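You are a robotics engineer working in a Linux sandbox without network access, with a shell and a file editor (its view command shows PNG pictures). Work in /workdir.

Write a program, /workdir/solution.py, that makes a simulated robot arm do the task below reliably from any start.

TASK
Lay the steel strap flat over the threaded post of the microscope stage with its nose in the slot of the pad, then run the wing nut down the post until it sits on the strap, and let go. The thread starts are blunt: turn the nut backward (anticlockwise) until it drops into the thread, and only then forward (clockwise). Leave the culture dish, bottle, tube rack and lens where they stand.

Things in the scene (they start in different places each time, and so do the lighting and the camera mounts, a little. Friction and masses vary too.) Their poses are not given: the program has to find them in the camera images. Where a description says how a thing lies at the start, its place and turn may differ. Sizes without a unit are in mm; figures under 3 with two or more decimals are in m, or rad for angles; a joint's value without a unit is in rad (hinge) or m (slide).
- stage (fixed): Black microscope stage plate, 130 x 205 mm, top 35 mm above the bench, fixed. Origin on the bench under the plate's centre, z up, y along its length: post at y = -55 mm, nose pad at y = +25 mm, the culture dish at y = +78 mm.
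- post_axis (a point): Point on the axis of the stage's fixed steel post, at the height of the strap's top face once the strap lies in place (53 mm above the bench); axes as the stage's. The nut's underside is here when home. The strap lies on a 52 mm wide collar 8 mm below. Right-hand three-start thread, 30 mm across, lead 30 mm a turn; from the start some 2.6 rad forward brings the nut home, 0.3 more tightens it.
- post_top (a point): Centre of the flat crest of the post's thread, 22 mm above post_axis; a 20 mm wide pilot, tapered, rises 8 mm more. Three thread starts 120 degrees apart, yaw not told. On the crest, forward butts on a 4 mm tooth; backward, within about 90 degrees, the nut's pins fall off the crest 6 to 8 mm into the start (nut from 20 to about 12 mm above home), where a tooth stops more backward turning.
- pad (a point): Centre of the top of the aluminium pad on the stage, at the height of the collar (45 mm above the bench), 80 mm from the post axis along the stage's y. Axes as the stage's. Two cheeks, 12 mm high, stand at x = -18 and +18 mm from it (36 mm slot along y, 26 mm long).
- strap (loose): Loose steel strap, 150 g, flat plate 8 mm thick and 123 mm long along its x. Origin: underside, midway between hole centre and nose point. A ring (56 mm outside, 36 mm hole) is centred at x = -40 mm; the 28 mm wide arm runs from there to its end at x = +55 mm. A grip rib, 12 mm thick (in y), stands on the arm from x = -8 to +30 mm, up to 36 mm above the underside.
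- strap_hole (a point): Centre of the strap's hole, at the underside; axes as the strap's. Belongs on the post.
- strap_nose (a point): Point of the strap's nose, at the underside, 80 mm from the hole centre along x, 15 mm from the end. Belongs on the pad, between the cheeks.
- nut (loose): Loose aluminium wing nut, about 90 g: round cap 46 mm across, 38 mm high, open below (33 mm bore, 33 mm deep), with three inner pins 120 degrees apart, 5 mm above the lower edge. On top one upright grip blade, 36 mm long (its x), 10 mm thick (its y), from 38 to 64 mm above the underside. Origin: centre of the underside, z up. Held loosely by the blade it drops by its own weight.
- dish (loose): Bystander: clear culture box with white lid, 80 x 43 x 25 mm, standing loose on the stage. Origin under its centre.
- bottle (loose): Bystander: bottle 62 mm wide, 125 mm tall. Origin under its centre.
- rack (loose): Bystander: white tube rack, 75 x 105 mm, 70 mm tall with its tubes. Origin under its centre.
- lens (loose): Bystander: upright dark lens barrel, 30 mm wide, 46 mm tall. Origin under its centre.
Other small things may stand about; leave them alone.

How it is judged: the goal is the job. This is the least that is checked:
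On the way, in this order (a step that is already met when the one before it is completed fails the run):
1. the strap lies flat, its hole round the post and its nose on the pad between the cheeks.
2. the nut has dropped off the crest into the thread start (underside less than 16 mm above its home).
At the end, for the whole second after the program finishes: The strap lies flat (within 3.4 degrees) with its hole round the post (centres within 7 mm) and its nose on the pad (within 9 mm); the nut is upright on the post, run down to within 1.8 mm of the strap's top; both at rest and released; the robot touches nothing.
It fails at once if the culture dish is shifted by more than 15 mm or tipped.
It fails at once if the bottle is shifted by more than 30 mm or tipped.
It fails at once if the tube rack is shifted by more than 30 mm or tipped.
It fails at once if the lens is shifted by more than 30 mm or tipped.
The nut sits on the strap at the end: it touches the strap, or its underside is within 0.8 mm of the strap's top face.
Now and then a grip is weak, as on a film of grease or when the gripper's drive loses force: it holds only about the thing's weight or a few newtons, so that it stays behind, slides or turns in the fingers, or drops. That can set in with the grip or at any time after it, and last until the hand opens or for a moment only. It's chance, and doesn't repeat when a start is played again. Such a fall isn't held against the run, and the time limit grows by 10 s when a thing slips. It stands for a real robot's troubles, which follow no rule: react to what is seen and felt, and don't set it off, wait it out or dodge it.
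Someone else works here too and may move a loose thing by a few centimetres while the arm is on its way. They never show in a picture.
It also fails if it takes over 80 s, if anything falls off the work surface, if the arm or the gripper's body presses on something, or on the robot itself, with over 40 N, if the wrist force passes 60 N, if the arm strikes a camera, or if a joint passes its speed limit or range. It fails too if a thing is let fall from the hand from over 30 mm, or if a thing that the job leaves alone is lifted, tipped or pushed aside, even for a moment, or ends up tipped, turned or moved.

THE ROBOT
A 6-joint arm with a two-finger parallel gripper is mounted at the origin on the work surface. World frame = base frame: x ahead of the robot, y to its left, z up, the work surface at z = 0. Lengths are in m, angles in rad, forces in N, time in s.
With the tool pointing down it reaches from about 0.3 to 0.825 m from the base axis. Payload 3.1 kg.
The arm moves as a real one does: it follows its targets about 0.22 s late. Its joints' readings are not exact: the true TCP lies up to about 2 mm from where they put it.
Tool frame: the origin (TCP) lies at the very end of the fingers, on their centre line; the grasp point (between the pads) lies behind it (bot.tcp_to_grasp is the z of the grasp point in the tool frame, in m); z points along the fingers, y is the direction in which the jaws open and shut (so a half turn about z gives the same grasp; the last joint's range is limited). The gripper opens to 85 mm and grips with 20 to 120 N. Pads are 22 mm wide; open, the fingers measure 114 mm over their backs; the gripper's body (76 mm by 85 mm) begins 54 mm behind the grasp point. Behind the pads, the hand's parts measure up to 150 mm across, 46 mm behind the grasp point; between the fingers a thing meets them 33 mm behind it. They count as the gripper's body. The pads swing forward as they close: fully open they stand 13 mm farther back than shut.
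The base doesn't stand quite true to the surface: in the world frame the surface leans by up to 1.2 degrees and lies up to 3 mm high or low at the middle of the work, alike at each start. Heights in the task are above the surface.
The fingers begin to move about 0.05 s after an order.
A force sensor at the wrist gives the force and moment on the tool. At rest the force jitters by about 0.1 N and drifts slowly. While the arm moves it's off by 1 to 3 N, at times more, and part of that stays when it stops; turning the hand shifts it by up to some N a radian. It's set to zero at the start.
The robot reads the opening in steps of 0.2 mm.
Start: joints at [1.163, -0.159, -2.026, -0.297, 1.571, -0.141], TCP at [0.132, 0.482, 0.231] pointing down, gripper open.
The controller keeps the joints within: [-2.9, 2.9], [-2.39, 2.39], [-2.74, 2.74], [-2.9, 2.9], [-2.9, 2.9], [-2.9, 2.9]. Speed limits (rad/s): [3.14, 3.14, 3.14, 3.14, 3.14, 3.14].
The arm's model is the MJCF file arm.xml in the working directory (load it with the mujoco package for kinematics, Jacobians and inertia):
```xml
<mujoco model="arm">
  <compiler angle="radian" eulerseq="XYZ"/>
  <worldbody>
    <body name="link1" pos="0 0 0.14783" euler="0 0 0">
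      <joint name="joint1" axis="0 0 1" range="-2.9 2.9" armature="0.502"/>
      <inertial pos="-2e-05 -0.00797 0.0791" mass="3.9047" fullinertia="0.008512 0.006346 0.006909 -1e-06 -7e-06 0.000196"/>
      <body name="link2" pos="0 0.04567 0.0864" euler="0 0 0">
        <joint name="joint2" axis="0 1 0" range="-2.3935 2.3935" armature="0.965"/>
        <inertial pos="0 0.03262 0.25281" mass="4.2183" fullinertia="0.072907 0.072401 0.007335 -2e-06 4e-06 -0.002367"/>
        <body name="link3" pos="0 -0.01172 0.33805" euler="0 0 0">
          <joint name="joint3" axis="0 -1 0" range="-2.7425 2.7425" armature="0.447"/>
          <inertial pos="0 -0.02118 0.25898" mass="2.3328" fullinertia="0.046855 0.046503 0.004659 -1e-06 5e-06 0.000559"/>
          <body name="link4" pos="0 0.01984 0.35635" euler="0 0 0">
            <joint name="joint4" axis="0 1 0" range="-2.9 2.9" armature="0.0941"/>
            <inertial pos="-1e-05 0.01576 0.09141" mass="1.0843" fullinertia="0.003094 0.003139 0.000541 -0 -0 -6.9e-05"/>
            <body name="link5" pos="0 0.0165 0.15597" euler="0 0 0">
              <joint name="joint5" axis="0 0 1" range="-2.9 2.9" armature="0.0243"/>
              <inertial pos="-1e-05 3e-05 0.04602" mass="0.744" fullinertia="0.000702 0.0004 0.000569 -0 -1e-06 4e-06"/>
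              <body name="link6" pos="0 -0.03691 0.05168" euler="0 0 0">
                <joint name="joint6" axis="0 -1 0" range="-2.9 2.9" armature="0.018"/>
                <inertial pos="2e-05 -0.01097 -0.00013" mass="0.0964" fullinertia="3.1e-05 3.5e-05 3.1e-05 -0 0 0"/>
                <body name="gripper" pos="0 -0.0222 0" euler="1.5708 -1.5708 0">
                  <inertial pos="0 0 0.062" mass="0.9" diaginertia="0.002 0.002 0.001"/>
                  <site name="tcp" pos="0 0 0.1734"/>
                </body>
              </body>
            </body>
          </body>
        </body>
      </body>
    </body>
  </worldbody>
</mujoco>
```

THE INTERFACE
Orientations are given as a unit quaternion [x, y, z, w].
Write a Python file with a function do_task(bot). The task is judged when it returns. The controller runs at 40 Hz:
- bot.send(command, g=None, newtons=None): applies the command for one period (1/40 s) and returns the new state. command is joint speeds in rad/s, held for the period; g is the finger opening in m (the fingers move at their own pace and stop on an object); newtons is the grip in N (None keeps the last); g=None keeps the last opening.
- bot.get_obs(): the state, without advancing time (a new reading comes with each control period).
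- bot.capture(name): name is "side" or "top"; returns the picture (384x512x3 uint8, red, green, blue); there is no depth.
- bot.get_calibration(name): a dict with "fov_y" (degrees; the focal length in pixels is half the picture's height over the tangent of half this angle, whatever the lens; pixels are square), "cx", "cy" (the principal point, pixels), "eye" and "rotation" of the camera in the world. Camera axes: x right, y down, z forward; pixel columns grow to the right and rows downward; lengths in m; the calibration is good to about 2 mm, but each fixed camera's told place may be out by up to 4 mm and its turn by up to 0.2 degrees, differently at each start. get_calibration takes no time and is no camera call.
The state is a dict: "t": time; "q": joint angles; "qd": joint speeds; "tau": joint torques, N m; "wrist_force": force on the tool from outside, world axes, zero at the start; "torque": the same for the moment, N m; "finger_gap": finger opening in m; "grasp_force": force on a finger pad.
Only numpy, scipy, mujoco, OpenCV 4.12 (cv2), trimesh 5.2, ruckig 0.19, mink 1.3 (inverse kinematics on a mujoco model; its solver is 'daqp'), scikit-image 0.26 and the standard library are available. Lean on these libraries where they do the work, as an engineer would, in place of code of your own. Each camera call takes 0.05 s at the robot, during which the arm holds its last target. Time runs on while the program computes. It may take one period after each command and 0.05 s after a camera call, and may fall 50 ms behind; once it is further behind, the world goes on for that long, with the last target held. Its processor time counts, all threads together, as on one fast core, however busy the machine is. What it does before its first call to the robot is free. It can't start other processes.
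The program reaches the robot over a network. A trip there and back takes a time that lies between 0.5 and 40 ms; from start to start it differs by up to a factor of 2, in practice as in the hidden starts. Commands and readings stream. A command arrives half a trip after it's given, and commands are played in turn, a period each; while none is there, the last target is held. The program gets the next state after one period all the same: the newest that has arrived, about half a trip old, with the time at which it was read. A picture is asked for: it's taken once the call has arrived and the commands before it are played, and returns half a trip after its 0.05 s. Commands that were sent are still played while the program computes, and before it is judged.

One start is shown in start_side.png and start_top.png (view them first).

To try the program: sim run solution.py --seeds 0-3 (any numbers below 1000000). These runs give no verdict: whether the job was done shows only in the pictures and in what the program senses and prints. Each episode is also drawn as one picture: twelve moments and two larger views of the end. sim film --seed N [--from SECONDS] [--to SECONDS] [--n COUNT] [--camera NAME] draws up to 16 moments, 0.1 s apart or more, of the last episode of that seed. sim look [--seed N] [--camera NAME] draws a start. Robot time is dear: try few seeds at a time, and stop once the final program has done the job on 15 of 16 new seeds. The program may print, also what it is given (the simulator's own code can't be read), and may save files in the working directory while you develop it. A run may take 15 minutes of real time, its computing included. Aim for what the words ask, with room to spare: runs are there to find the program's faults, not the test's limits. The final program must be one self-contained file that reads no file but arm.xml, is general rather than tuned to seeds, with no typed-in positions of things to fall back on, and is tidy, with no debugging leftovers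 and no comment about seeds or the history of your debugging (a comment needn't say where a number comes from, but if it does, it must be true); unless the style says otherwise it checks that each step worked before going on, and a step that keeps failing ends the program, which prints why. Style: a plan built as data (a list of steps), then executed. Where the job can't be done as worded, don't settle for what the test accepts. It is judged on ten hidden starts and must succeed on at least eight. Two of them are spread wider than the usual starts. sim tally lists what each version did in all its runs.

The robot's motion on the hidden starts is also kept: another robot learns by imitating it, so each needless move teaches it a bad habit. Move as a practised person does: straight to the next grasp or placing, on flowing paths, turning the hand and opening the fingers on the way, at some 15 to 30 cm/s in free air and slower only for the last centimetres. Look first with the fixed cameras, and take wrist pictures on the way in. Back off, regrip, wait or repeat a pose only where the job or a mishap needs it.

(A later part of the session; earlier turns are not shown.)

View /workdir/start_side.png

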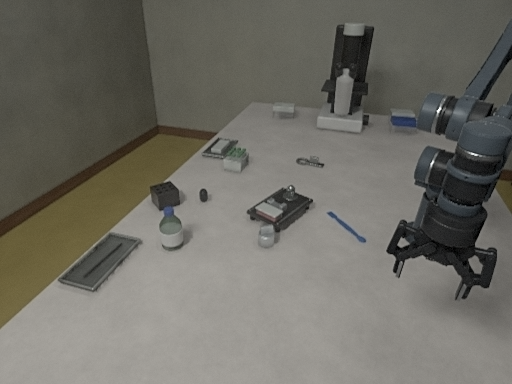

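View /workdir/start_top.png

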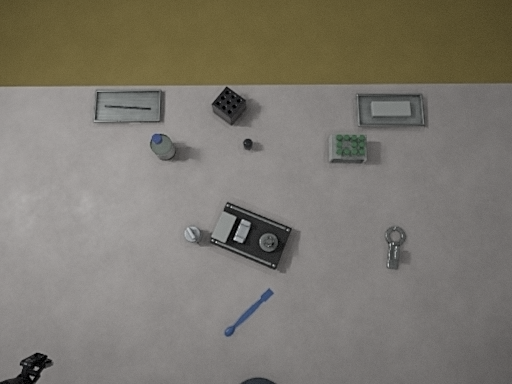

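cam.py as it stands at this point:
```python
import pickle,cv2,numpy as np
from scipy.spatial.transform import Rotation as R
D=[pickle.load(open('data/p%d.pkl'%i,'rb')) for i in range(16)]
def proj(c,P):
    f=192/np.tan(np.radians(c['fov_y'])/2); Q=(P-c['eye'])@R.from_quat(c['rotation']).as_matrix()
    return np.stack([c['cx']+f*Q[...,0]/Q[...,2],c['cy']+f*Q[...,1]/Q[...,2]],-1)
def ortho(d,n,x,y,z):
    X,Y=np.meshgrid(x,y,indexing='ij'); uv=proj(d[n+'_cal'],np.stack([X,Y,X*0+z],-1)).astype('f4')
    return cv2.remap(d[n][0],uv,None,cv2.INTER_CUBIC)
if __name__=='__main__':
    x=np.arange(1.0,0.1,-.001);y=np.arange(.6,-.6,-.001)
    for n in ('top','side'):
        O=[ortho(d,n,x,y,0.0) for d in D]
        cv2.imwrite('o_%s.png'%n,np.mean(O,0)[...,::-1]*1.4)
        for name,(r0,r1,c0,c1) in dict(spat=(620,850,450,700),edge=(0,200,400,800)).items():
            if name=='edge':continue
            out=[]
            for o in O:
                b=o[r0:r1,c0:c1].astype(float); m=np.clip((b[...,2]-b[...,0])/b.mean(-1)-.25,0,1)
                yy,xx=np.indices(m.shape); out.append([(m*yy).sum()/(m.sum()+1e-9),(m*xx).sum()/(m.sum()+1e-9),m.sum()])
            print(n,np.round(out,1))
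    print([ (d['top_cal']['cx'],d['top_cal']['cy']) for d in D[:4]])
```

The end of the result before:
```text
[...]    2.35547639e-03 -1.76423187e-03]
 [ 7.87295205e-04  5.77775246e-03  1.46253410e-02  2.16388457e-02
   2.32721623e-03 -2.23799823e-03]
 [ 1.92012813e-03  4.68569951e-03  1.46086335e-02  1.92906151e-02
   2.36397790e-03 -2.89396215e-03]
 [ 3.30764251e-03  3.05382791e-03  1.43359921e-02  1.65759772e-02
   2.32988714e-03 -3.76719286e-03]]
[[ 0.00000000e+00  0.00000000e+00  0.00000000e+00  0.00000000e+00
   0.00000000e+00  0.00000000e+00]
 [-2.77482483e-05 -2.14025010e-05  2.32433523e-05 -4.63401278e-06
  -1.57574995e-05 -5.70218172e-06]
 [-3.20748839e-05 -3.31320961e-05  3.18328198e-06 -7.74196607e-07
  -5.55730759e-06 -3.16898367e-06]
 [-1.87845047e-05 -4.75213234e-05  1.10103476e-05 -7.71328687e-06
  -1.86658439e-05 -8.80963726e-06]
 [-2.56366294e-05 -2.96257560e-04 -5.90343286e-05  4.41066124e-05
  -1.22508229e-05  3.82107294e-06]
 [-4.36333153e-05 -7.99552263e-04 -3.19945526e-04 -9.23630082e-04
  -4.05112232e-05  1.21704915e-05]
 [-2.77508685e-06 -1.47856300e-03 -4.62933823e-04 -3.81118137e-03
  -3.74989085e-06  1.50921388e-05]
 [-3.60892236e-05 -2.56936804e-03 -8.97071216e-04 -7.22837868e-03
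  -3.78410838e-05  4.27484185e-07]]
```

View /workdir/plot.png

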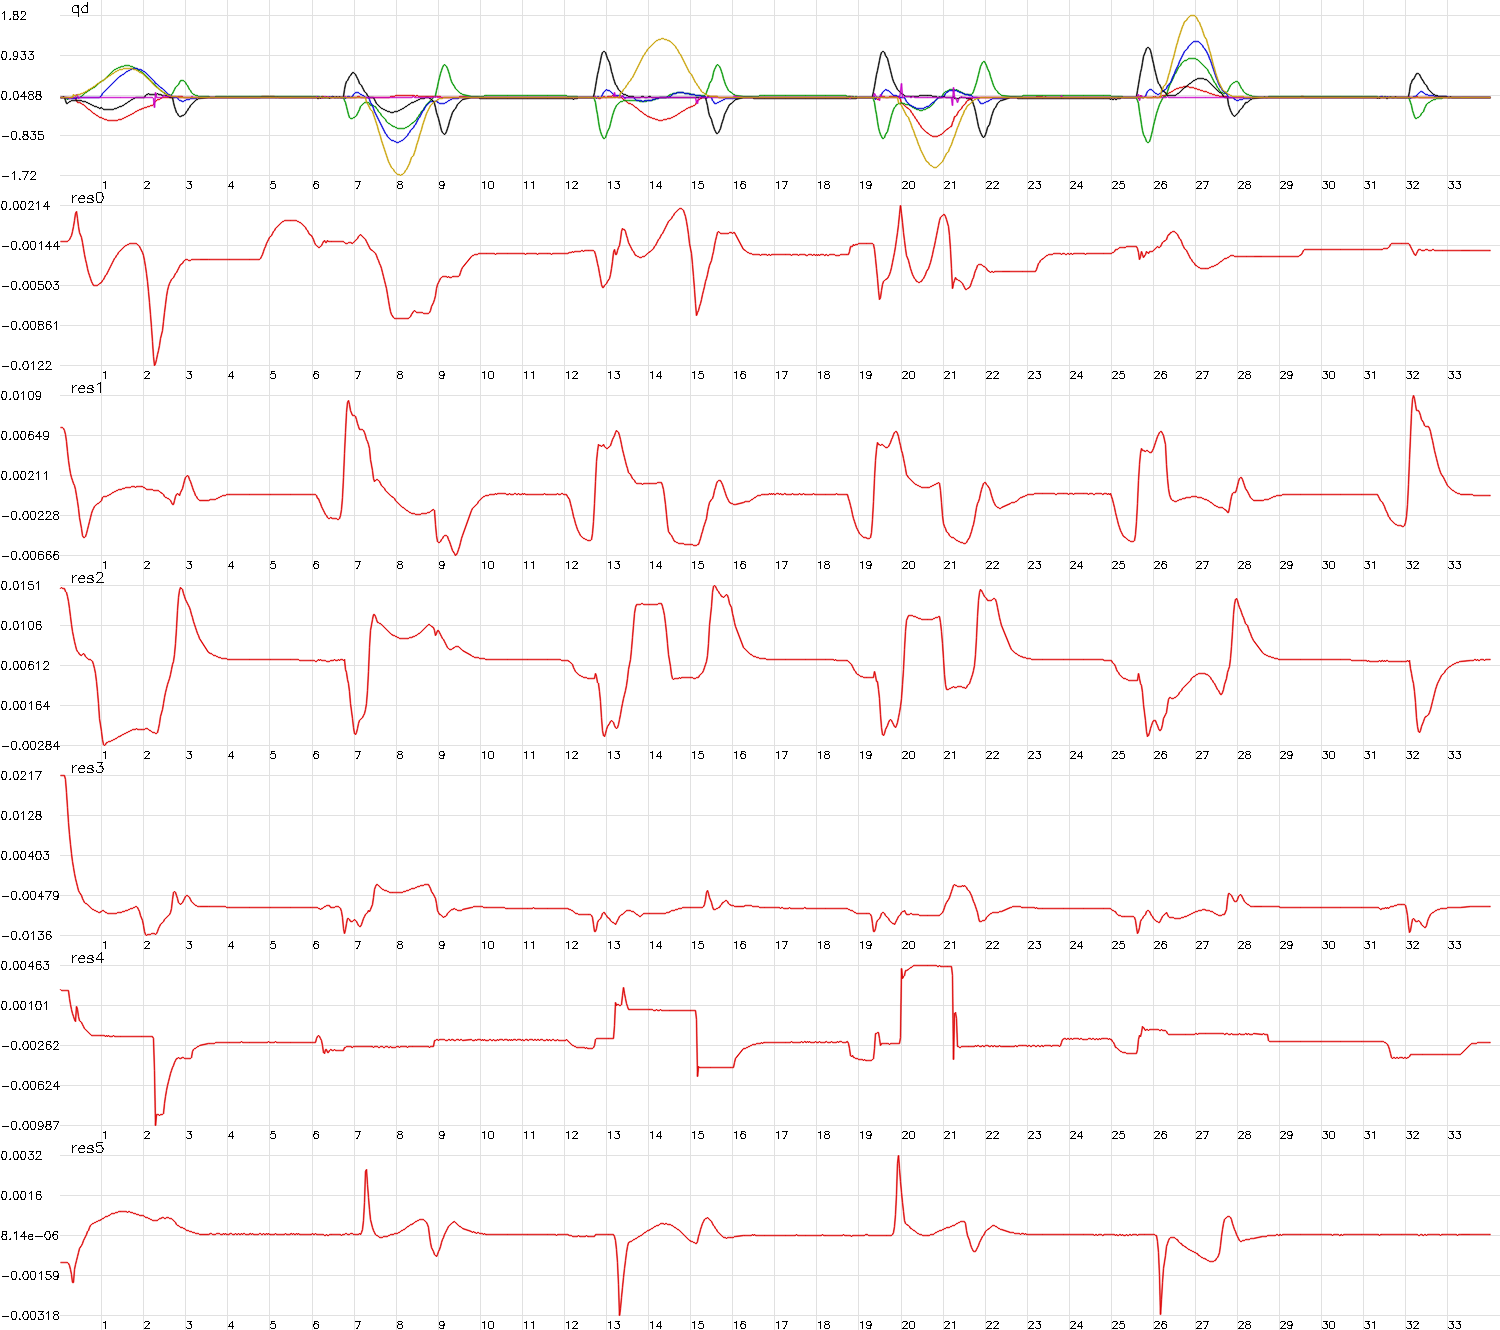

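```bash
cd /workdir; python -c "
from cam import *
np.set_printoptions(precision=4,suppress=True,linewidth=160)
for d in D[1:]:print(d['obs']['q']-[1.163, -0.159, -2.026, -0.297, 1.571, -0.141],d['obs']['tau'])
d=pickle.load(open('m1.pkl','rb'))
import mujoco
M=mujoco.MjModel.from_xml_path('arm.xml');m=mujoco.MjData(M)
o=[]
for n in ('top','side'):
  r=[]
  for p in d['pics'][:6]:
    m.qpos[:]=p['obs']['q'];mujoco.mj_kinematics(M,m);P=m.site_xpos[0]-m.site_xmat[0].reshape(3,3)[:,2]*.27
    u,v=proj(d[n+'_cal'],P);iu,iv=int(u),int(v)
    c=cv2.resize(cv2.convertScaleAbs(p[n][iv-25:iv+25,iu-25:iu+25,::-1],alpha=1.6),None,fx=5,fy=5,interpolation=cv2.INTER_CUBIC)
    cv2.circle(c,(int((u-iu+25.5)*5),int((v-iv+25.5)*5)),2,(0,0,255),-1);r.append(c)
  o.append(np.hstack(r))
cv2.imwrite('c1.png',np.vstack(o))
"
```

View /workdir/c1.png

```text
[ 0.0023  0.0005 -0.0069  0.0076  0.0022  0.    ] [ -0.114  -23.5395  18.2311  -4.4355   0.0066   0.01  ]
[ 0.0023  0.0005 -0.0069  0.0076  0.0021  0.    ] [ -0.1163 -23.5489  18.2254  -4.4373  -0.0042  -0.0076]
[ 0.0023  0.0005 -0.0069  0.0076  0.0022 -0.    ] [ -0.1252 -23.5647  18.223   -4.4254   0.0008  -0.0014]
[ 0.0023  0.0005 -0.0069  0.0076  0.0022 -0.    ] [ -0.1181 -23.5572  18.223   -4.4331  -0.0137  -0.0057]
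[ 0.0023  0.0005 -0.0069  0.0076  0.0022 -0.    ] [ -0.1171 -23.5767  18.2123  -4.4282  -0.0166   0.0051]
[ 0.0023  0.0005 -0.0069  0.0076  0.0021  0.    ] [ -0.1215 -23.5583  18.2247  -4.4231   0.006    0.0049]
[ 0.0023  0.0005 -0.0069  0.0076  0.0022 -0.    ] [ -0.1184 -23.5463  18.2161  -4.4129  -0.0124  -0.0147]
[ 0.0023  0.0005 -0.0069  0.0076  0.0022  0.    ] [ -0.12   -23.5668  18.2072  -4.4133  -0.015   -0.0036]
[ 0.0023  0.0005 -0.0069  0.0076  0.0021  0.    ] [ -0.1252 -23.5513  18.2258  -4.4426  -0.0147   0.0141]
[ 0.0023  0.0005 -0.0069  0.0076  0.0022 -0.    ] [ -0.1248 -23.5615  18.215   -4.4235   0.0095   0.0005]
[ 0.0023  0.0005 -0.0069  0.0076  0.0022  0.    ] [ -0.1259 -23.5621  18.2086  -4.4144   0.      -0.0224]
[ 0.0023  0.0005 -0.0069  0.0076  0.0022  0.    ] [ -0.1365 -23.5645  18.2195  -4.4333  -0.0238   0.0088]
[ 0.0023  0.0005 -0.0069  0.0076  0.0022 -0.    ] [ -0.1407 -23.5589  18.227   -4.4291  -0.031   -0.0023]
[ 0.0023  0.0005 -0.0069  0.0076  0.0022  0.    ] [ -0.1346 -23.5673  18.2262  -4.421   -0.0062   0.0081]
[ 0.0023  0.0005 -0.0069  0.0076  0.0021  0.    ] [ -0.1372 -23.5515  18.209   -4.4274  -0.0018   0.0036]
```

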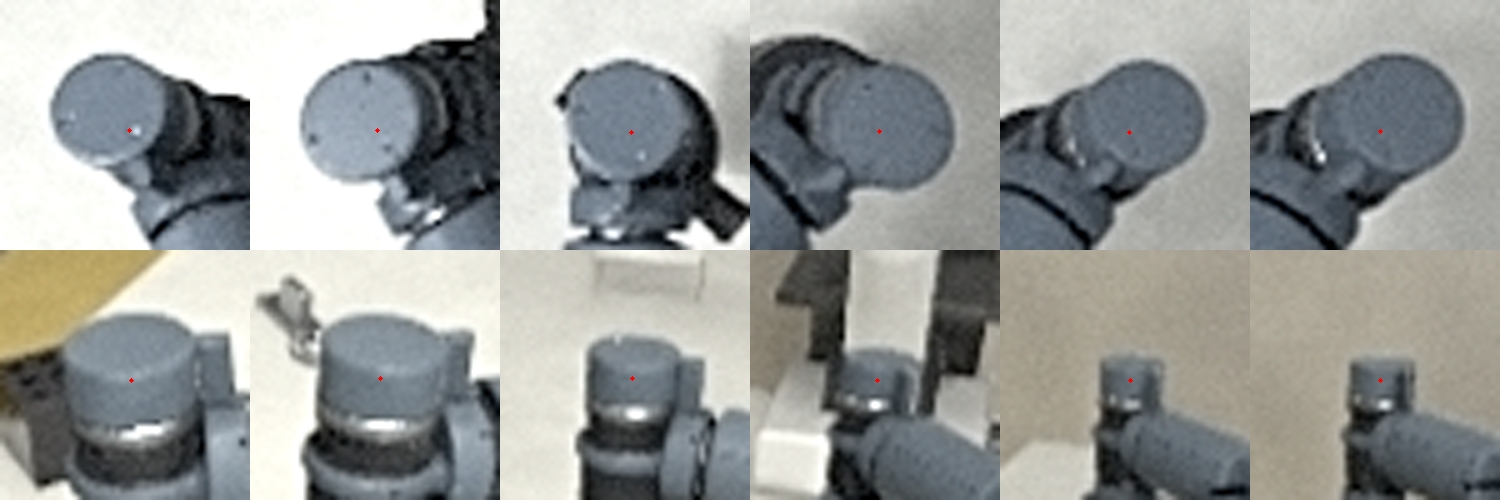

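```bash
cd /workdir; cat > vis.py <<'E'
import cv2
import numpy as np
from scipy.spatial.transform import Rotation

cv2.setNumThreads(1)
MM = 1e-3


# ---------------------------------------------------------------- shapes

def line(a, b, weight=1.0, signed=False):
    """Edge samples, as rows of point, tangent, weight and signed. A signed edge is brighter on its left."""
    a, b = np.array(a) * MM, np.array(b) * MM
    length = np.linalg.norm(b - a)
    n = max(2, round(length / (4 * MM)))
    points = a + (b - a) * (np.arange(n)[:, None] + 0.5) / n
    return np.c_[points, np.tile([*(b - a) / length, weight * length / n, signed], (n, 1))]


def arc(x, y, z, radius, start=-180, stop=180, weight=1.0, signed=False):
    length = radius * MM * np.radians(stop - start)
    n = round(length / (4 * MM))
    a = np.radians(start + (stop - start) * (np.arange(n) + 0.5) / n)
    points = np.c_[x + radius * np.cos(a), y + radius * np.sin(a), np.full(n, z)] * MM
    return np.c_[points, -np.sin(a), np.cos(a), np.tile([0, weight * length / n, signed], (n, 1))]


def fin(x0, x1, half, z0, z1):
    """Edges of an upright block that stands on a part."""
    corners = [(x0, -half), (x1, -half), (x1, half), (x0, half)]
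    edges = []
    for a, b in zip(corners, corners[1:] + corners[:1]):
        edges += [line((*a, z1), (*b, z1), 1.5), line((*a, z0), (*b, z0), 0.5), line((*a, z0), (*a, z1), 0.7)]
    return edges


def in_block(p, x0, x1, half, top):
    return (p[..., 0] > x0 * MM) & (p[..., 0] < x1 * MM) & (abs(p[..., 1]) < half * MM) & (p[..., 2] < top * MM)


class Shape:
    """A thing's edges in its own frame, whose origin lies under the centre of its one round rim."""

    def __init__(self, edges, rims, rim_z, period, solid=None, barrel=None):
        self.edges = np.vstack(edges)
        self.rims, self.rim_z, self.period = np.array(rims) * MM, rim_z * MM, period
        self.solid, self.barrel = solid, barrel

    def placed(self, origin, yaws, eye):
        """World points, tangents, weights (zero where self-hidden) and signs, one row per yaw."""
        turn = Rotation.from_euler("z", np.reshape(yaws, (-1, 1))).as_matrix()
        ray = (eye - origin) / np.linalg.norm(eye - origin)
        points, tangents = (self.edges[:, k:k + 3] @ turn.transpose(0, 2, 1) for k in (0, 3))
        weights = np.tile(self.edges[:, 6], (len(turn), 1))
        signed = self.edges[:, 7] > 0
        if self.solid:
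            reach = np.array([1.5, 4, 8, 14, 22, 32])[:, None] * MM
            probes = self.edges[None, :, None, :3] + (ray @ turn)[:, None, None] * reach
            weights[self.solid(probes).any(-1)] = 0
        if self.barrel:
            radius, height = self.barrel
            side = radius * np.array([-ray[1], ray[0]]) / np.hypot(*ray[:2])
            flanks = np.vstack([line((*s, 0), (*s, height)) for s in (side, -side)])
            points, tangents, weights = (
                np.concatenate([a, np.broadcast_to(b, (len(turn), *b.shape))], 1)
                for a, b in ((points, flanks[:, :3]), (tangents, flanks[:, 3:6]), (weights, flanks[:, 6])))
            signed = np.r_[signed, np.zeros(len(flanks), bool)]
        return points + origin, tangents, weights, signed


STAGE = Shape([arc(0, 0, 45, 26, weight=3, signed=True),
               line((-65, -47.5, 35), (-65, 157.5, 35), signed=True),
               line((65, 157.5, 35), (65, -47.5, 35), signed=True),
               line((65, -47.5, 35), (-65, -47.5, 35), signed=True),
               line((-18, 67, 45), (18, 67, 45), signed=True),
               line((18, 93, 45), (-18, 93, 45), signed=True)], [26], 45, 2 * np.pi)
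STRAP = Shape([arc(0, 0, 7, 28, 30, 330), arc(0, 0, 7, 18), line((25, 14, 7), (95, 14, 7)),
               line((25, -14, 7), (95, -14, 7)), line((95, -14, 7), (95, 14, 7)), *fin(32, 70, 6, 8, 36)],
              [18, 28], 7, 2 * np.pi, lambda p: in_block(p, 32.1, 69.9, 5.9, 35.9))
NUT = Shape([arc(0, 0, 38, 23), arc(0, 0, 0, 23, weight=0.5), *fin(-18, 18, 5, 38, 64)], [23], 38, np.pi,
            lambda p: in_block(p, -17.9, 17.9, 4.9, 63.9)
            | ((np.hypot(p[..., 0], p[..., 1]) < 22.9 * MM) & (p[..., 2] < 37.9 * MM)), barrel=(23, 38))
WRIST_CAP = Shape([arc(0, 0, 0, 26.5)], [26.5], 0, 2 * np.pi)


# ---------------------------------------------------------------- cameras

class Camera:
    def __init__(self, calibration):
        self.eye = np.array(calibration["eye"], float)
        self.axes = Rotation.from_quat(calibration["rotation"]).as_matrix()
        self.focal = 192 / np.tan(np.radians(calibration["fov_y"]) / 2)
        self.centre = np.array([calibration["cx"], calibration["cy"]])

    def project(self, points):
        p = (points - self.eye) @ self.axes
        return self.centre + self.focal * p[..., :2] / p[..., 2:]

    def lift(self, pixel, z):
        ray = self.axes @ np.r_[(pixel - self.centre) / self.focal, 1]
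        return self.eye + ray * (z - self.eye[2]) / ray[2]


def log_gradient(grey):
    level = np.log(grey.astype(np.float32) + 20)
    return cv2.merge([cv2.Scharr(level, -1, 1, 0, scale=1 / 32), cv2.Scharr(level, -1, 0, 1, scale=1 / 32)])


class View:
    """One picture, prepared for matching edges."""
    SOFT = 0.06

    def __init__(self, camera, picture, hidden=None):
        self.camera, self.picture, self.hidden = camera, picture, hidden
        self.grey = cv2.cvtColor(picture, cv2.COLOR_RGB2GRAY)
        self.gradient = log_gradient(self.grey)
        if hidden is not None:
            self.gradient[hidden > 0] = 0

    def match(self, shape, origin, yaws, shifts):
        """Edge agreement for each yaw and each xy shift: 1 is a sharp edge all along the shape."""
        camera = self.camera
        points, tangents, weights, signed = shape.placed(origin, yaws, camera.eye)
        pixels = camera.project(points)
        along = camera.project(points + tangents * MM) - pixels
        scale = np.linalg.norm(along, axis=-1)
        tx, ty = np.moveaxis(along / scale[..., None], -1, 0).astype(np.float32)[:, :, None]
        weights = (weights * scale / (weights * scale).sum(1, keepdims=True)).astype(np.float32)
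        rim = origin + [0, 0, shape.rim_z]
        moves = camera.project(rim + np.c_[shifts, np.zeros(len(shifts))]) - camera.project(rim)
        at = pixels.astype(np.float32)[:, None] + moves.astype(np.float32)[None, :, None]
        g = cv2.remap(self.gradient, at.reshape(len(yaws) * len(shifts), -1, 2), None, cv2.INTER_LINEAR).reshape(at.shape)
        across, lengthwise = g[..., 0] * ty - g[..., 1] * tx, abs(g[..., 0] * tx + g[..., 1] * ty)
        across = np.where(signed, across, abs(across))
        return np.einsum("ysn,yn->ys", (across - lengthwise) / (abs(across) + lengthwise + self.SOFT), weights)

    def rims(self, shape, count):
        """The places on the bench where the shape's round rim shows best."""
        cell = 2.5 * MM
        x, y = np.meshgrid(np.arange(0.2, 0.85, cell), np.arange(-0.55, 0.55, cell), indexing="ij")
        grid = np.dstack([x, y, np.full_like(x, shape.rim_z)])
        at = self.camera.project(grid).astype(np.float32)
        g = log_gradient(cv2.remap(self.grey, at, None, cv2.INTER_LINEAR, borderMode=cv2.BORDER_REPLICATE))
        g = g[..., 0] + 1j * g[..., 1]
        field = g * g / ((abs(g) + 1e-6) * (abs(g) + self.SOFT))
        k = np.arange(-14, 15) * cell
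        k = k[None] + 1j * k[:, None]
        kernel = sum(np.exp(-0.5 * ((abs(k) - r) / (0.6 * cell)) ** 2) for r in shape.rims) * np.exp(2j * np.angle(k))
        score = sum(cv2.filter2D(part(field).astype(np.float32), -1, part(kernel)) for part in (np.real, np.imag))
        peaks = np.argwhere(score == cv2.dilate(score, np.ones((7, 7))))
        best = peaks[np.argsort(-score[tuple(peaks.T)])[:count]]
        return grid[tuple(best.T)][:, :2]


def square(reach, step):
    k = np.arange(-round(reach / step), round(reach / step) + 1) * step
    return np.dstack(np.meshgrid(k, k)).reshape(-1, 2)


def best_pose(views, shape, pose, yaws, shifts, z=0.0):
    """The best of a grid of poses round (x, y, yaw), and its score over the views."""
    scores = sum(view.match(shape, np.r_[pose[:2], z], pose[2] + yaws, shifts) for view in views) / len(views)
    i, j = np.unravel_index(scores.argmax(), scores.shape)
    return pose + np.r_[shifts[j], yaws[i]], scores[i, j]


def refine(views, shape, pose, z=0.0):
    turn = 0.08 if shape is NUT else 0.03
    for k in (1, 0.4, 0.15):
        pose, score = best_pose(views, shape, pose, np.arange(-2, 3) * turn * k, square(3 * MM * k, 1.5 * MM * k), z)
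    return pose, score


def all_yaws(shape):
    return np.arange(0, shape.period, np.radians(10 if shape is NUT else 5))


def candidates(view, shape, count):
    rough = [best_pose([view], shape, np.r_[xy, 0], all_yaws(shape), square(0, 1)) for xy in view.rims(shape, count)]
    rough.sort(key=lambda fit: -fit[1])
    fits = [best_pose([view], shape, pose, all_yaws(shape), square(2 * MM, 2 * MM))[0] for pose, _ in rough[:4]]
    return sorted((refine([view], shape, pose) for pose in fits), key=lambda fit: -fit[1])
E
cat > tv.py <<'E'
from vis import *
import pickle,time,glob
np.set_printoptions(precision=3,suppress=True,linewidth=200)
def draw(view,shape,pose,r,z):
    P,T,W,_=shape.placed(np.r_[pose[:2],0],[pose[2]],view.camera.eye);uv=view.camera.project(P[0][W[0]>0]);u,v=((uv.max(0)+uv.min(0))/2).astype(int)
    c=cv2.getRectSubPix(view.picture[...,::-1].copy(),(2*r+1,2*r+1),(float(u),float(v)))
    c=cv2.resize(cv2.convertScaleAbs(c,alpha=1.4),None,fx=z,fy=z,interpolation=cv2.INTER_CUBIC)
    for p in (uv-[u,v]+r+.5)*z: cv2.circle(c,tuple(p.astype(int)),1,(0,0,255),-1)
    return c
if __name__=='__main__':
  ims={k:[] for k in 'abcde'}
  for i in range(16):
    d=pickle.load(open('data/p%d.pkl'%i,'rb'));t0=time.time()
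    top,top2=[View(Camera(d['top_cal']),p) for p in d['top'][:2]];side=View(Camera(d['side_cal']),d['side'][0])
    for nm,sh,r,z,k in(('stage',STAGE,48,4,'a'),('strap',STRAP,27,7,'b'),('nut',NUT,15,6,'c')):
        c=candidates(top,sh,16);p=c[0][0]
        ps,ss=best_pose([side],sh,p,np.arange(-3,4)*.05,square(.015,.0015));ps,ss=refine([side],sh,ps)
        print(i,nm,p,np.array([s for _,s in c]),'rep',(refine([top2],sh,p)[0]-p)*[1e3,1e3,57],'side',(ps-p)*[1e3,1e3,57],'%.2f'%ss)
        ims[k].append(draw(top,sh,p,r,z))
        if nm=='nut':ims[k].append(draw(side,sh,ps,r,z))
    print(time.time()-t0)
  for k,n in(('a',4),('b',4),('c',8)):cv2.imwrite('c%s.png'%k,np.vstack([np.hstack(ims[k][i*n:i*n+n]) for i in range(4)]))
E
OMP_NUM_THREADS=1 python tv.py
```

View /workdir/cc.png

View /workdir/cb.png

```text
0 stage [ 0.635 -0.138  5.71 ] [0.719 0.206 0.188 0.165] rep [-0.225  0.225  0.   ] side [-9.525 17.175 -0.143] 0.21
0 strap [ 0.485 -0.252  5.39 ] [0.323 0.259 0.259 0.249] rep [0.225 0.    0.   ] side [-9.225 14.55  -0.257] 0.27
0 nut [ 0.636 -0.133  1.246] [0.36  0.355 0.277 0.253] rep [ 0.225  0.225 -3.648] side [ -3.825   3.45  -11.97 ] 0.20
0.3381187915802002
1 stage [0.666 0.016 0.537] [0.736 0.192 0.178 0.078] rep [0.    0.375 0.   ] side [-0.675  3.675  0.   ] 0.42
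1 strap [0.546 0.378 5.284] [0.357 0.259 0.213 0.209] rep [-0.375 -0.6    0.684] side [ 4.5    0.675 -2.593] 0.44
1 nut [0.616 0.087 3.745] [0.336 0.325 0.309 0.276] rep [0.375 0.    0.   ] side [15.375 11.625 -6.726] 0.20
0.3001408576965332
2 stage [ 0.604 -0.072 12.085] [0.734 0.204 0.155 0.115] rep [-0.375  0.    -0.428] side [-2.1   14.85  -0.513] 0.31
2 strap [ 0.531 -0.233  1.536] [0.443 0.247 0.233 0.185] rep [-0.225  0.     0.   ] side [ 0.975  8.25  -1.282] 0.35
2 nut [ 0.609 -0.075  0.012] [0.345 0.307 0.279 0.256] rep [ 0.225  0.    -0.684] side [1.5   8.55  9.462] 0.20
0.28824901580810547
3 stage [ 0.585 -0.011  0.096] [0.701 0.211 0.174 0.081] rep [0.    0.225 0.   ] side [-1.275  6.6    0.427] 0.49
3 strap [0.442 0.345 2.207] [0.305 0.279 0.257 0.254] rep [-0.225 -0.225 -0.941] side [ 6.225  8.475 -5.016] 0.37
3 nut [ 0.586 -0.015  2.217] [0.391 0.337 0.298 0.29 ] rep [0.    0.375 1.14 ] side [ 10.95  -17.85   -5.244] 0.18
0.27399730682373047
4 stage [ 0.478 -0.114  5.778] [0.741 0.29  0.251 0.245] rep [0.    0.225 0.   ] side [ 1.575 16.125  1.482] 0.25
4 strap [0.447 0.337 2.243] [0.373 0.258 0.208 0.196] rep [ 1.05  -0.15   1.197] side [-1.725  2.55   0.   ] 0.35
4 nut [ 0.48  -0.115  2.733] [0.405 0.357 0.257 0.237] rep [0.225 0.    0.   ] side [ -4.275  11.4   -20.178] 0.14
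0.27408337593078613
5 stage [ 0.565 -0.014  6.026] [0.704 0.19  0.184 0.181] rep [0.    0.225 0.   ] side [0.6   9.9   0.684] 0.44
5 strap [ 0.569 -0.327  2.735] [0.358 0.249 0.244 0.206] rep [ 0.    -1.35  -1.539] side [-0.225 12.375  2.422] 0.33
5 nut [ 0.567 -0.016  5.529] [0.337 0.326 0.293 0.274] rep [0. 0. 0.] side [-2.775  2.775 17.67 ] 0.17
0.2739543914794922
6 stage [0.64  0.004 6.139] [0.686 0.226 0.218 0.105] rep [ 0.    -0.225  0.   ] side [0.225 8.175 0.257] 0.35
6 strap [ 0.419 -0.203  4.56 ] [0.307 0.234 0.232 0.229] rep [ 0.     0.    -0.513] side [ 5.25  10.875 -3.449] 0.36
6 nut [0.64  0.004 4.78 ] [0.337 0.269 0.251 0.231] rep [0.225 0.225 0.   ] side [ 2.55  -3.6   19.836] 0.19
0.30164408683776855
7 stage [ 0.607 -0.103  5.96 ] [0.685 0.261 0.214 0.206] rep [ 0.    -0.375  0.   ] side [ 2.4   13.425  2.85 ] 0.21
7 strap [0.43  0.228 2.993] [0.365 0.337 0.281 0.278] rep [ 0.    -0.225  0.   ] side [-1.125 10.725  6.384] 0.32
7 nut [ 0.609 -0.108  2.237] [0.351 0.341 0.267 0.233] rep [ 0.     0.    -1.824] side [ -1.125  -0.975 -13.11 ] 0.17
0.30562376976013184
8 stage [0.569 0.064 0.337] [0.771 0.235 0.218 0.204] rep [0. 0. 0.] side [-3.9    2.55   0.257] 0.47
8 strap [0.382 0.346 2.147] [0.336 0.26  0.23  0.224] rep [-1.275 -0.225 -1.453] side [-1.8   -3.15  -0.769] 0.34
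8 nut [0.572 0.065 3.944] [0.402 0.302 0.288 0.229] rep [-0.375  0.225 -0.456] side [ 4.5    5.775 -3.534] 0.15
0.3030264377593994
9 stage [0.504 0.028 0.339] [0.727 0.261 0.14  0.091] rep [-0.225 -0.225 -0.941] side [-5.775 16.5    0.   ] 0.45
9 strap [ 0.49  -0.279  2.526] [0.326 0.273 0.254 0.218] rep [-0.15   0.45  -0.171] side [-4.05  18.15  -2.195] 0.25
9 nut [0.507 0.027 2.679] [0.374 0.308 0.295 0.273] rep [-0.45  -0.225 -1.824] side [-2.025 15.6   22.686] 0.15
0.29863810539245605
10 stage [ 0.582 -0.116  5.863] [0.686 0.193 0.184 0.178] rep [ 0.     0.    -0.257] side [-2.4   18.6    0.883] 0.23
10 strap [0.396 0.288 0.584] [0.326 0.266 0.218 0.196] rep [0.6   0.225 0.428] side [-2.85   1.725  2.337] 0.34
10 nut [ 0.38  -0.343  2.825] [0.413 0.396 0.285 0.235] rep [-0.825  0.225 -2.508] side [ 0.6    3.525 20.178] 0.24
0.3004322052001953
11 stage [0.496 0.05  5.718] [0.758 0.312 0.222 0.221] rep [0.225 0.    0.   ] side [5.55  3.975 0.77 ] 0.26
11 strap [0.364 0.208 6.116] [0.345 0.266 0.24  0.23 ] rep [0. 0. 0.] side [8.4   1.125 0.855] 0.30
11 nut [0.497 0.054 3.97 ] [0.399 0.299 0.27  0.236] rep [0. 0. 0.] side [ 14.4  -12.     8.55] 0.15
0.2962210178375244
12 stage [0.447 0.072 5.9  ] [0.729 0.177 0.139 0.08 ] rep [0.    0.    0.257] side [ 1.5   -0.6   -8.379] 0.17
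12 strap [ 0.495 -0.267  5.665] [0.457 0.344 0.283 0.239] rep [0.    0.    0.257] side [ 3.675 -1.5    3.021] 0.37
12 nut [0.526 0.305 0.369] [0.44  0.396 0.325 0.322] rep [0. 0. 0.] side [-0.6    3.375 -3.306] 0.46
0.29489898681640625
13 stage [0.628 0.05  5.991] [0.702 0.285 0.106 0.041] rep [0.375 0.225 0.427] side [-6.     6.675  1.026] 0.34
13 strap [ 0.555 -0.383  1.938] [0.337 0.286 0.257 0.251] rep [0. 0. 0.] side [-4.95   6.675 -0.513] 0.30
13 nut [ 0.459  0.178 -0.144] [0.352 0.352 0.346 0.225] rep [0.225 0.    1.368] side [ 4.5   19.65   6.498] 0.23
0.30417680740356445
14 stage [ 0.549 -0.026  0.432] [0.703 0.281 0.157 0.039] rep [ 0.    -0.375  0.257] side [1.5   2.625 0.   ] 0.46
14 strap [0.572 0.276 4.652] [0.363 0.351 0.311 0.246] rep [-0.45  -0.375  0.257] side [ 0.9   -0.9    4.817] 0.37
14 nut [ 0.547 -0.027  3.475] [0.37  0.321 0.298 0.287] rep [ 3.225  0.225 -3.876] side [-3.   -5.1   1.14] 0.14
0.2873098850250244
15 stage [0.444 0.022 5.748] [0.72  0.198 0.103 0.091] rep [-0.225 -0.225  0.   ] side [-4.725  6.15   0.456] 0.25
15 strap [0.533 0.323 3.432] [0.341 0.322 0.311 0.233] rep [ 0.825 -0.225 -0.513] side [-4.875  0.975 -2.679] 0.62
15 nut [0.445 0.022 2.935] [0.394 0.294 0.216 0.215] rep [ 0.    -0.225  0.   ] side [ 1.275 -2.55   7.866] 0.20
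0.30014896392822266
```

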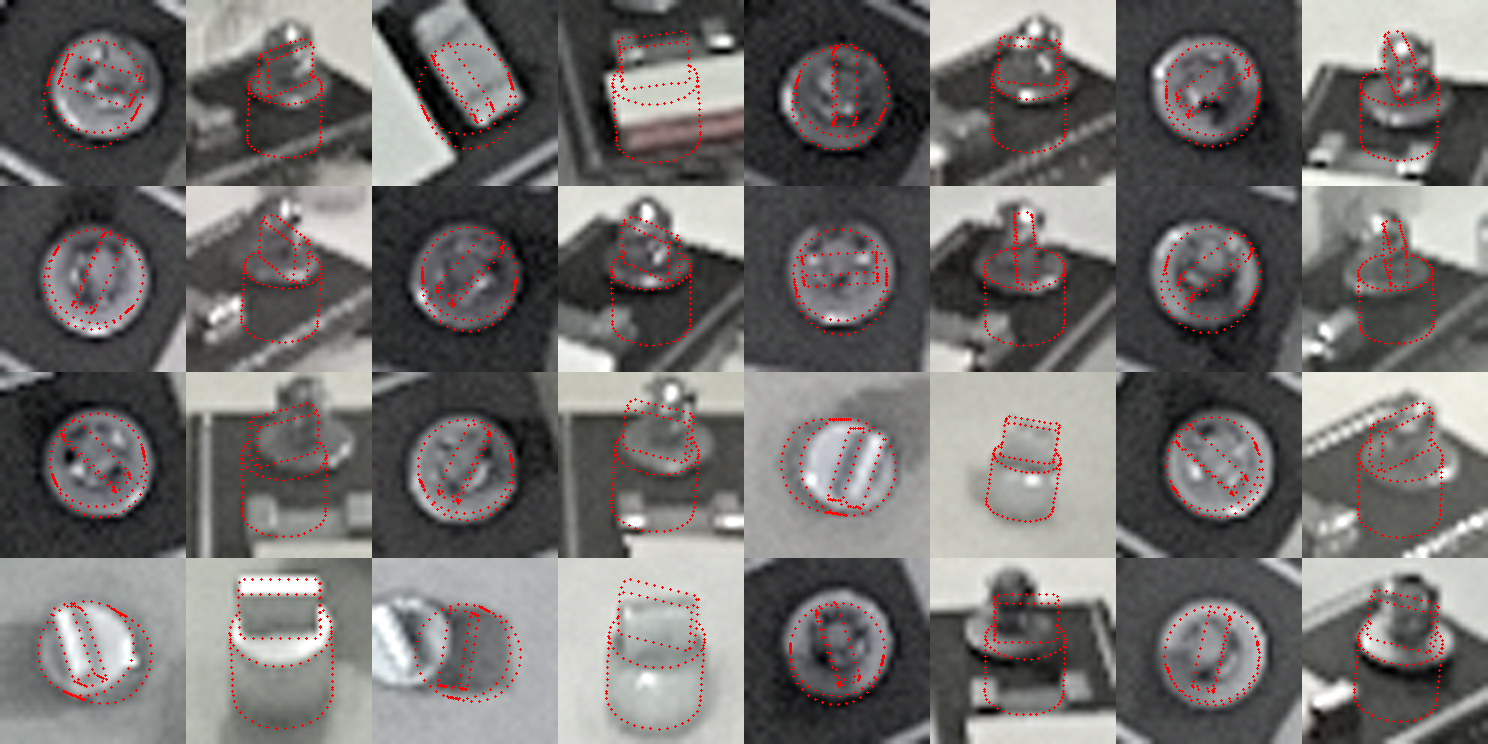

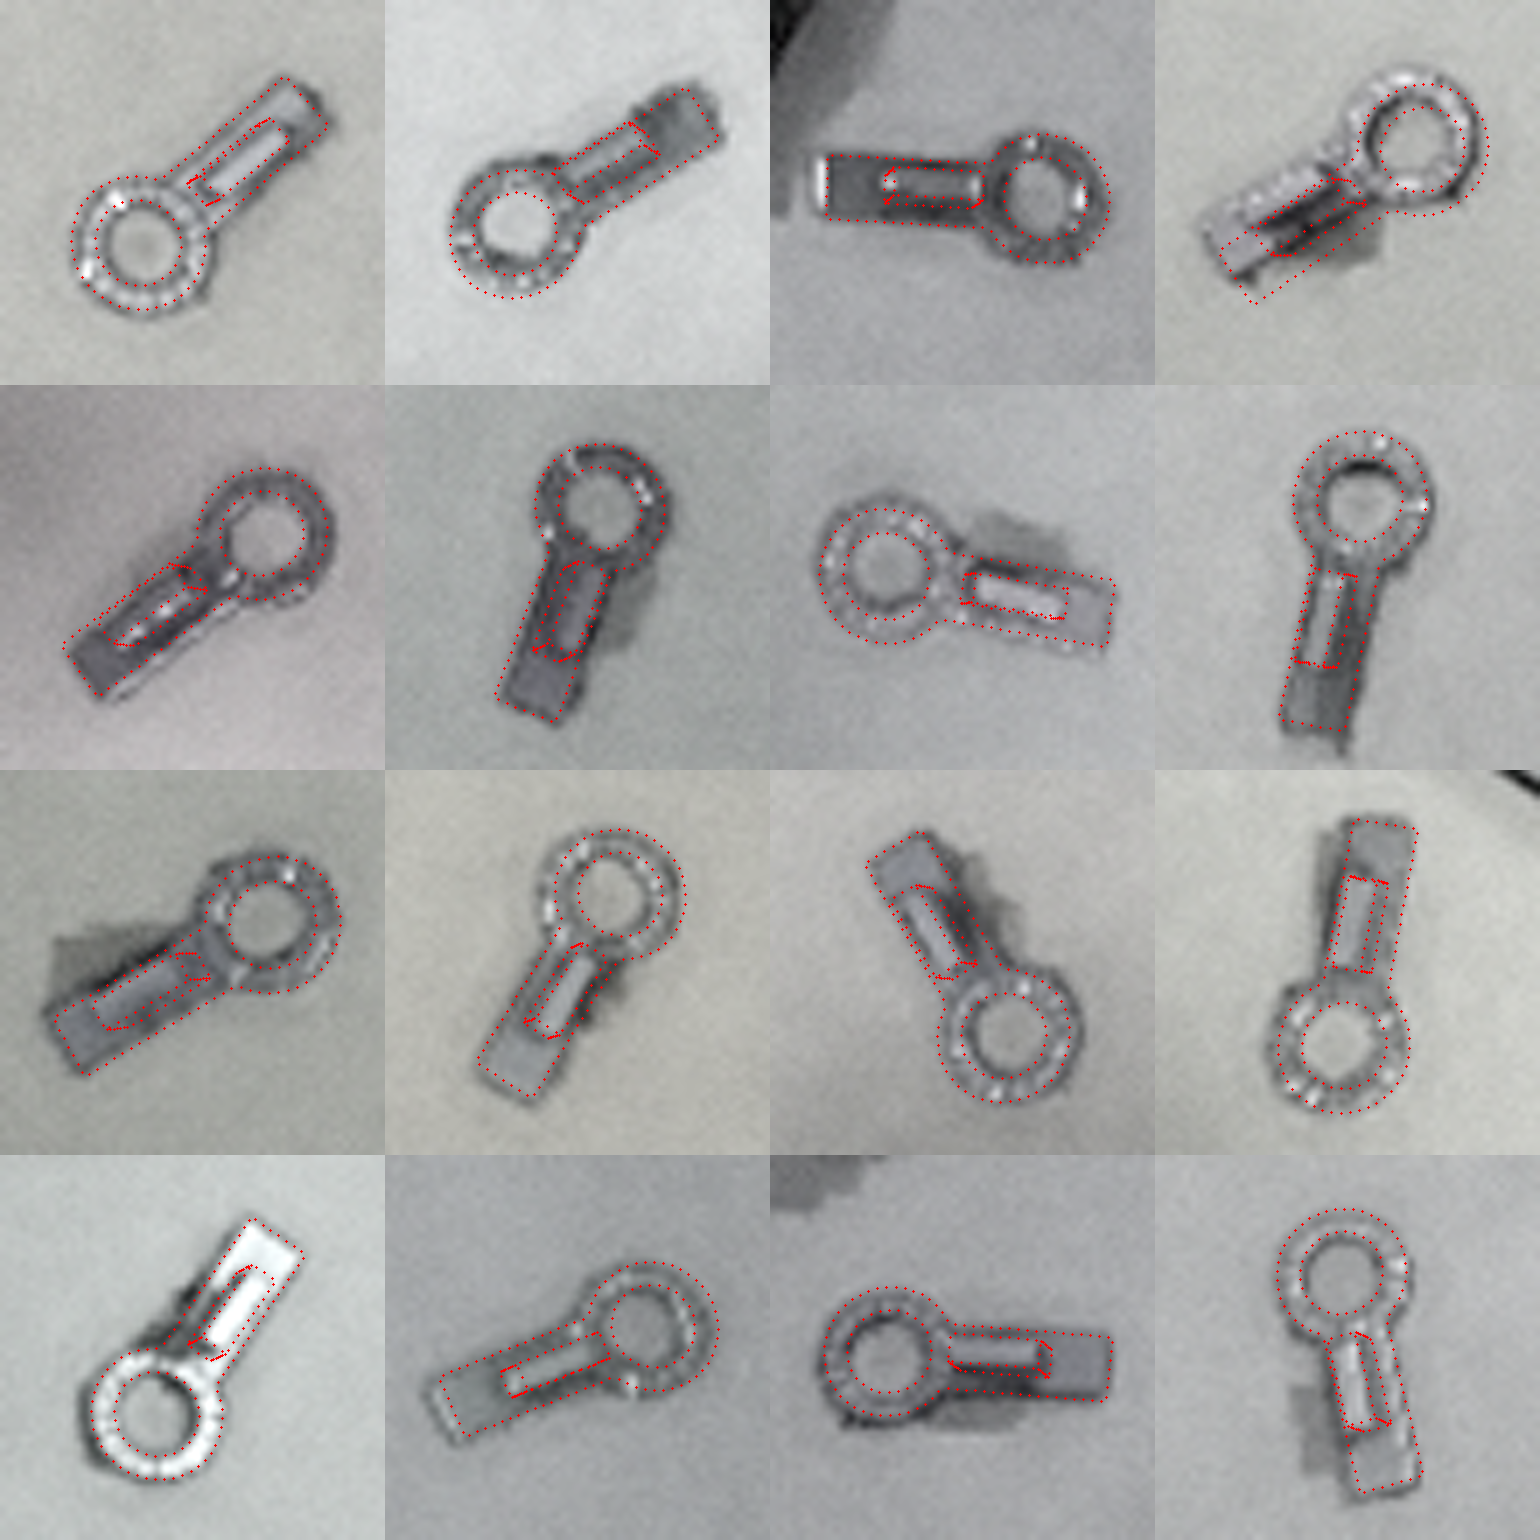

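```bash
cd /workdir; cat > ba.py <<'E'
from vis import *
import pickle,mujoco
from scipy.optimize import minimize,least_squares
np.set_printoptions(precision=3,suppress=True,linewidth=200)
d=pickle.load(open('m1.pkl','rb'))
M=mujoco.MjModel.from_xml_path('arm.xml');m=mujoco.MjData(M)
obs=[]
for n in('top','side'):
  cam=Camera(d[n+'_cal'])
  for p in d['pics']:
    m.qpos[:]=p['obs']['q'];mujoco.mj_kinematics(M,m);tcp=m.site_xpos[0].copy();ax=-m.site_xmat[0].reshape(3,3)[:,2].copy();P=tcp+ax*.288
    v=View(cam,p[n]);best=[]
    for r in np.arange(24,30,.5):
        sh=Shape([arc(0,0,0,r)],[r],0,1);po,s=best_pose([v],sh,np.r_[P[:2],0],np.zeros(1),square(.014,.0004),P[2]);best.append((s,r,po))
    s,r,po=max(best,key=lambda b:b[0]);print(n,P,r,'%.2f'%s,(po[:2]-P[:2])*1e3)
    obs.append((n,tcp,ax,cam.project(np.r_[po[:2],P[2]])))
def res(x):
    o=[]
    for n,tcp,ax,uv in obs:
        if n=='side':continue
        c=Camera(d[n+'_cal']);c.eye+=x[:3]*1e-3;c.axes=Rotation.from_rotvec(x[3:6]*1e-3).as_matrix()@c.axes
        o+=list((c.project(tcp+ax*(.288+x[6]*1e-3))-uv)/.15)
    return np.r_[o,x[:3]/2,x[3:6]/1.7,x[6]/10]
s=least_squares(res,np.zeros(7));print(s.x,s.fun*.15)
E
python ba.py
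```

```text
top [0.602 0.419 0.308] 26.0 0.64 [6.8 1.6]
top [0.362 0.3   0.307] 26.0 0.66 [4.8 2.8]
top [0.472 0.049 0.307] 25.5 0.54 [3.2 1.6]
top [ 0.33  -0.303  0.307] 26.0 0.51 [ 2.  -0.8]
top [ 0.62  -0.432  0.308] 26.5 0.57 [ 3.2 -0.8]
top [ 0.619 -0.431  0.383] 26.0 0.60 [ 3.2 -0.4]
top [ 0.619 -0.431  0.383] 26.0 0.60 [ 3.6 -0.4]
side [0.602 0.419 0.308] 25.5 0.48 [-3.2  3.6]
side [0.362 0.3   0.307] 25.5 0.50 [0.  2.4]
side [0.472 0.049 0.307] 25.5 0.39 [-2.  10.8]
side [ 0.33  -0.303  0.307] 24.0 0.39 [-1.2 10. ]
side [ 0.62  -0.432  0.308] 24.5 0.33 [-3.2 14. ]
side [ 0.619 -0.431  0.383] 24.0 0.41 [-4.  13.6]
side [ 0.619 -0.431  0.383] 24.0 0.38 [-4. 14.]
[-4.949 -1.025 -0.331 -0.3   -1.495  3.194  2.974] [-0.242  0.437  0.119  0.113  0.175 -0.431 -0.582 -0.252 -0.     0.062  0.252 -0.022  0.27   0.162 -0.371 -0.077 -0.025 -0.026 -0.132  0.282  0.045]
```

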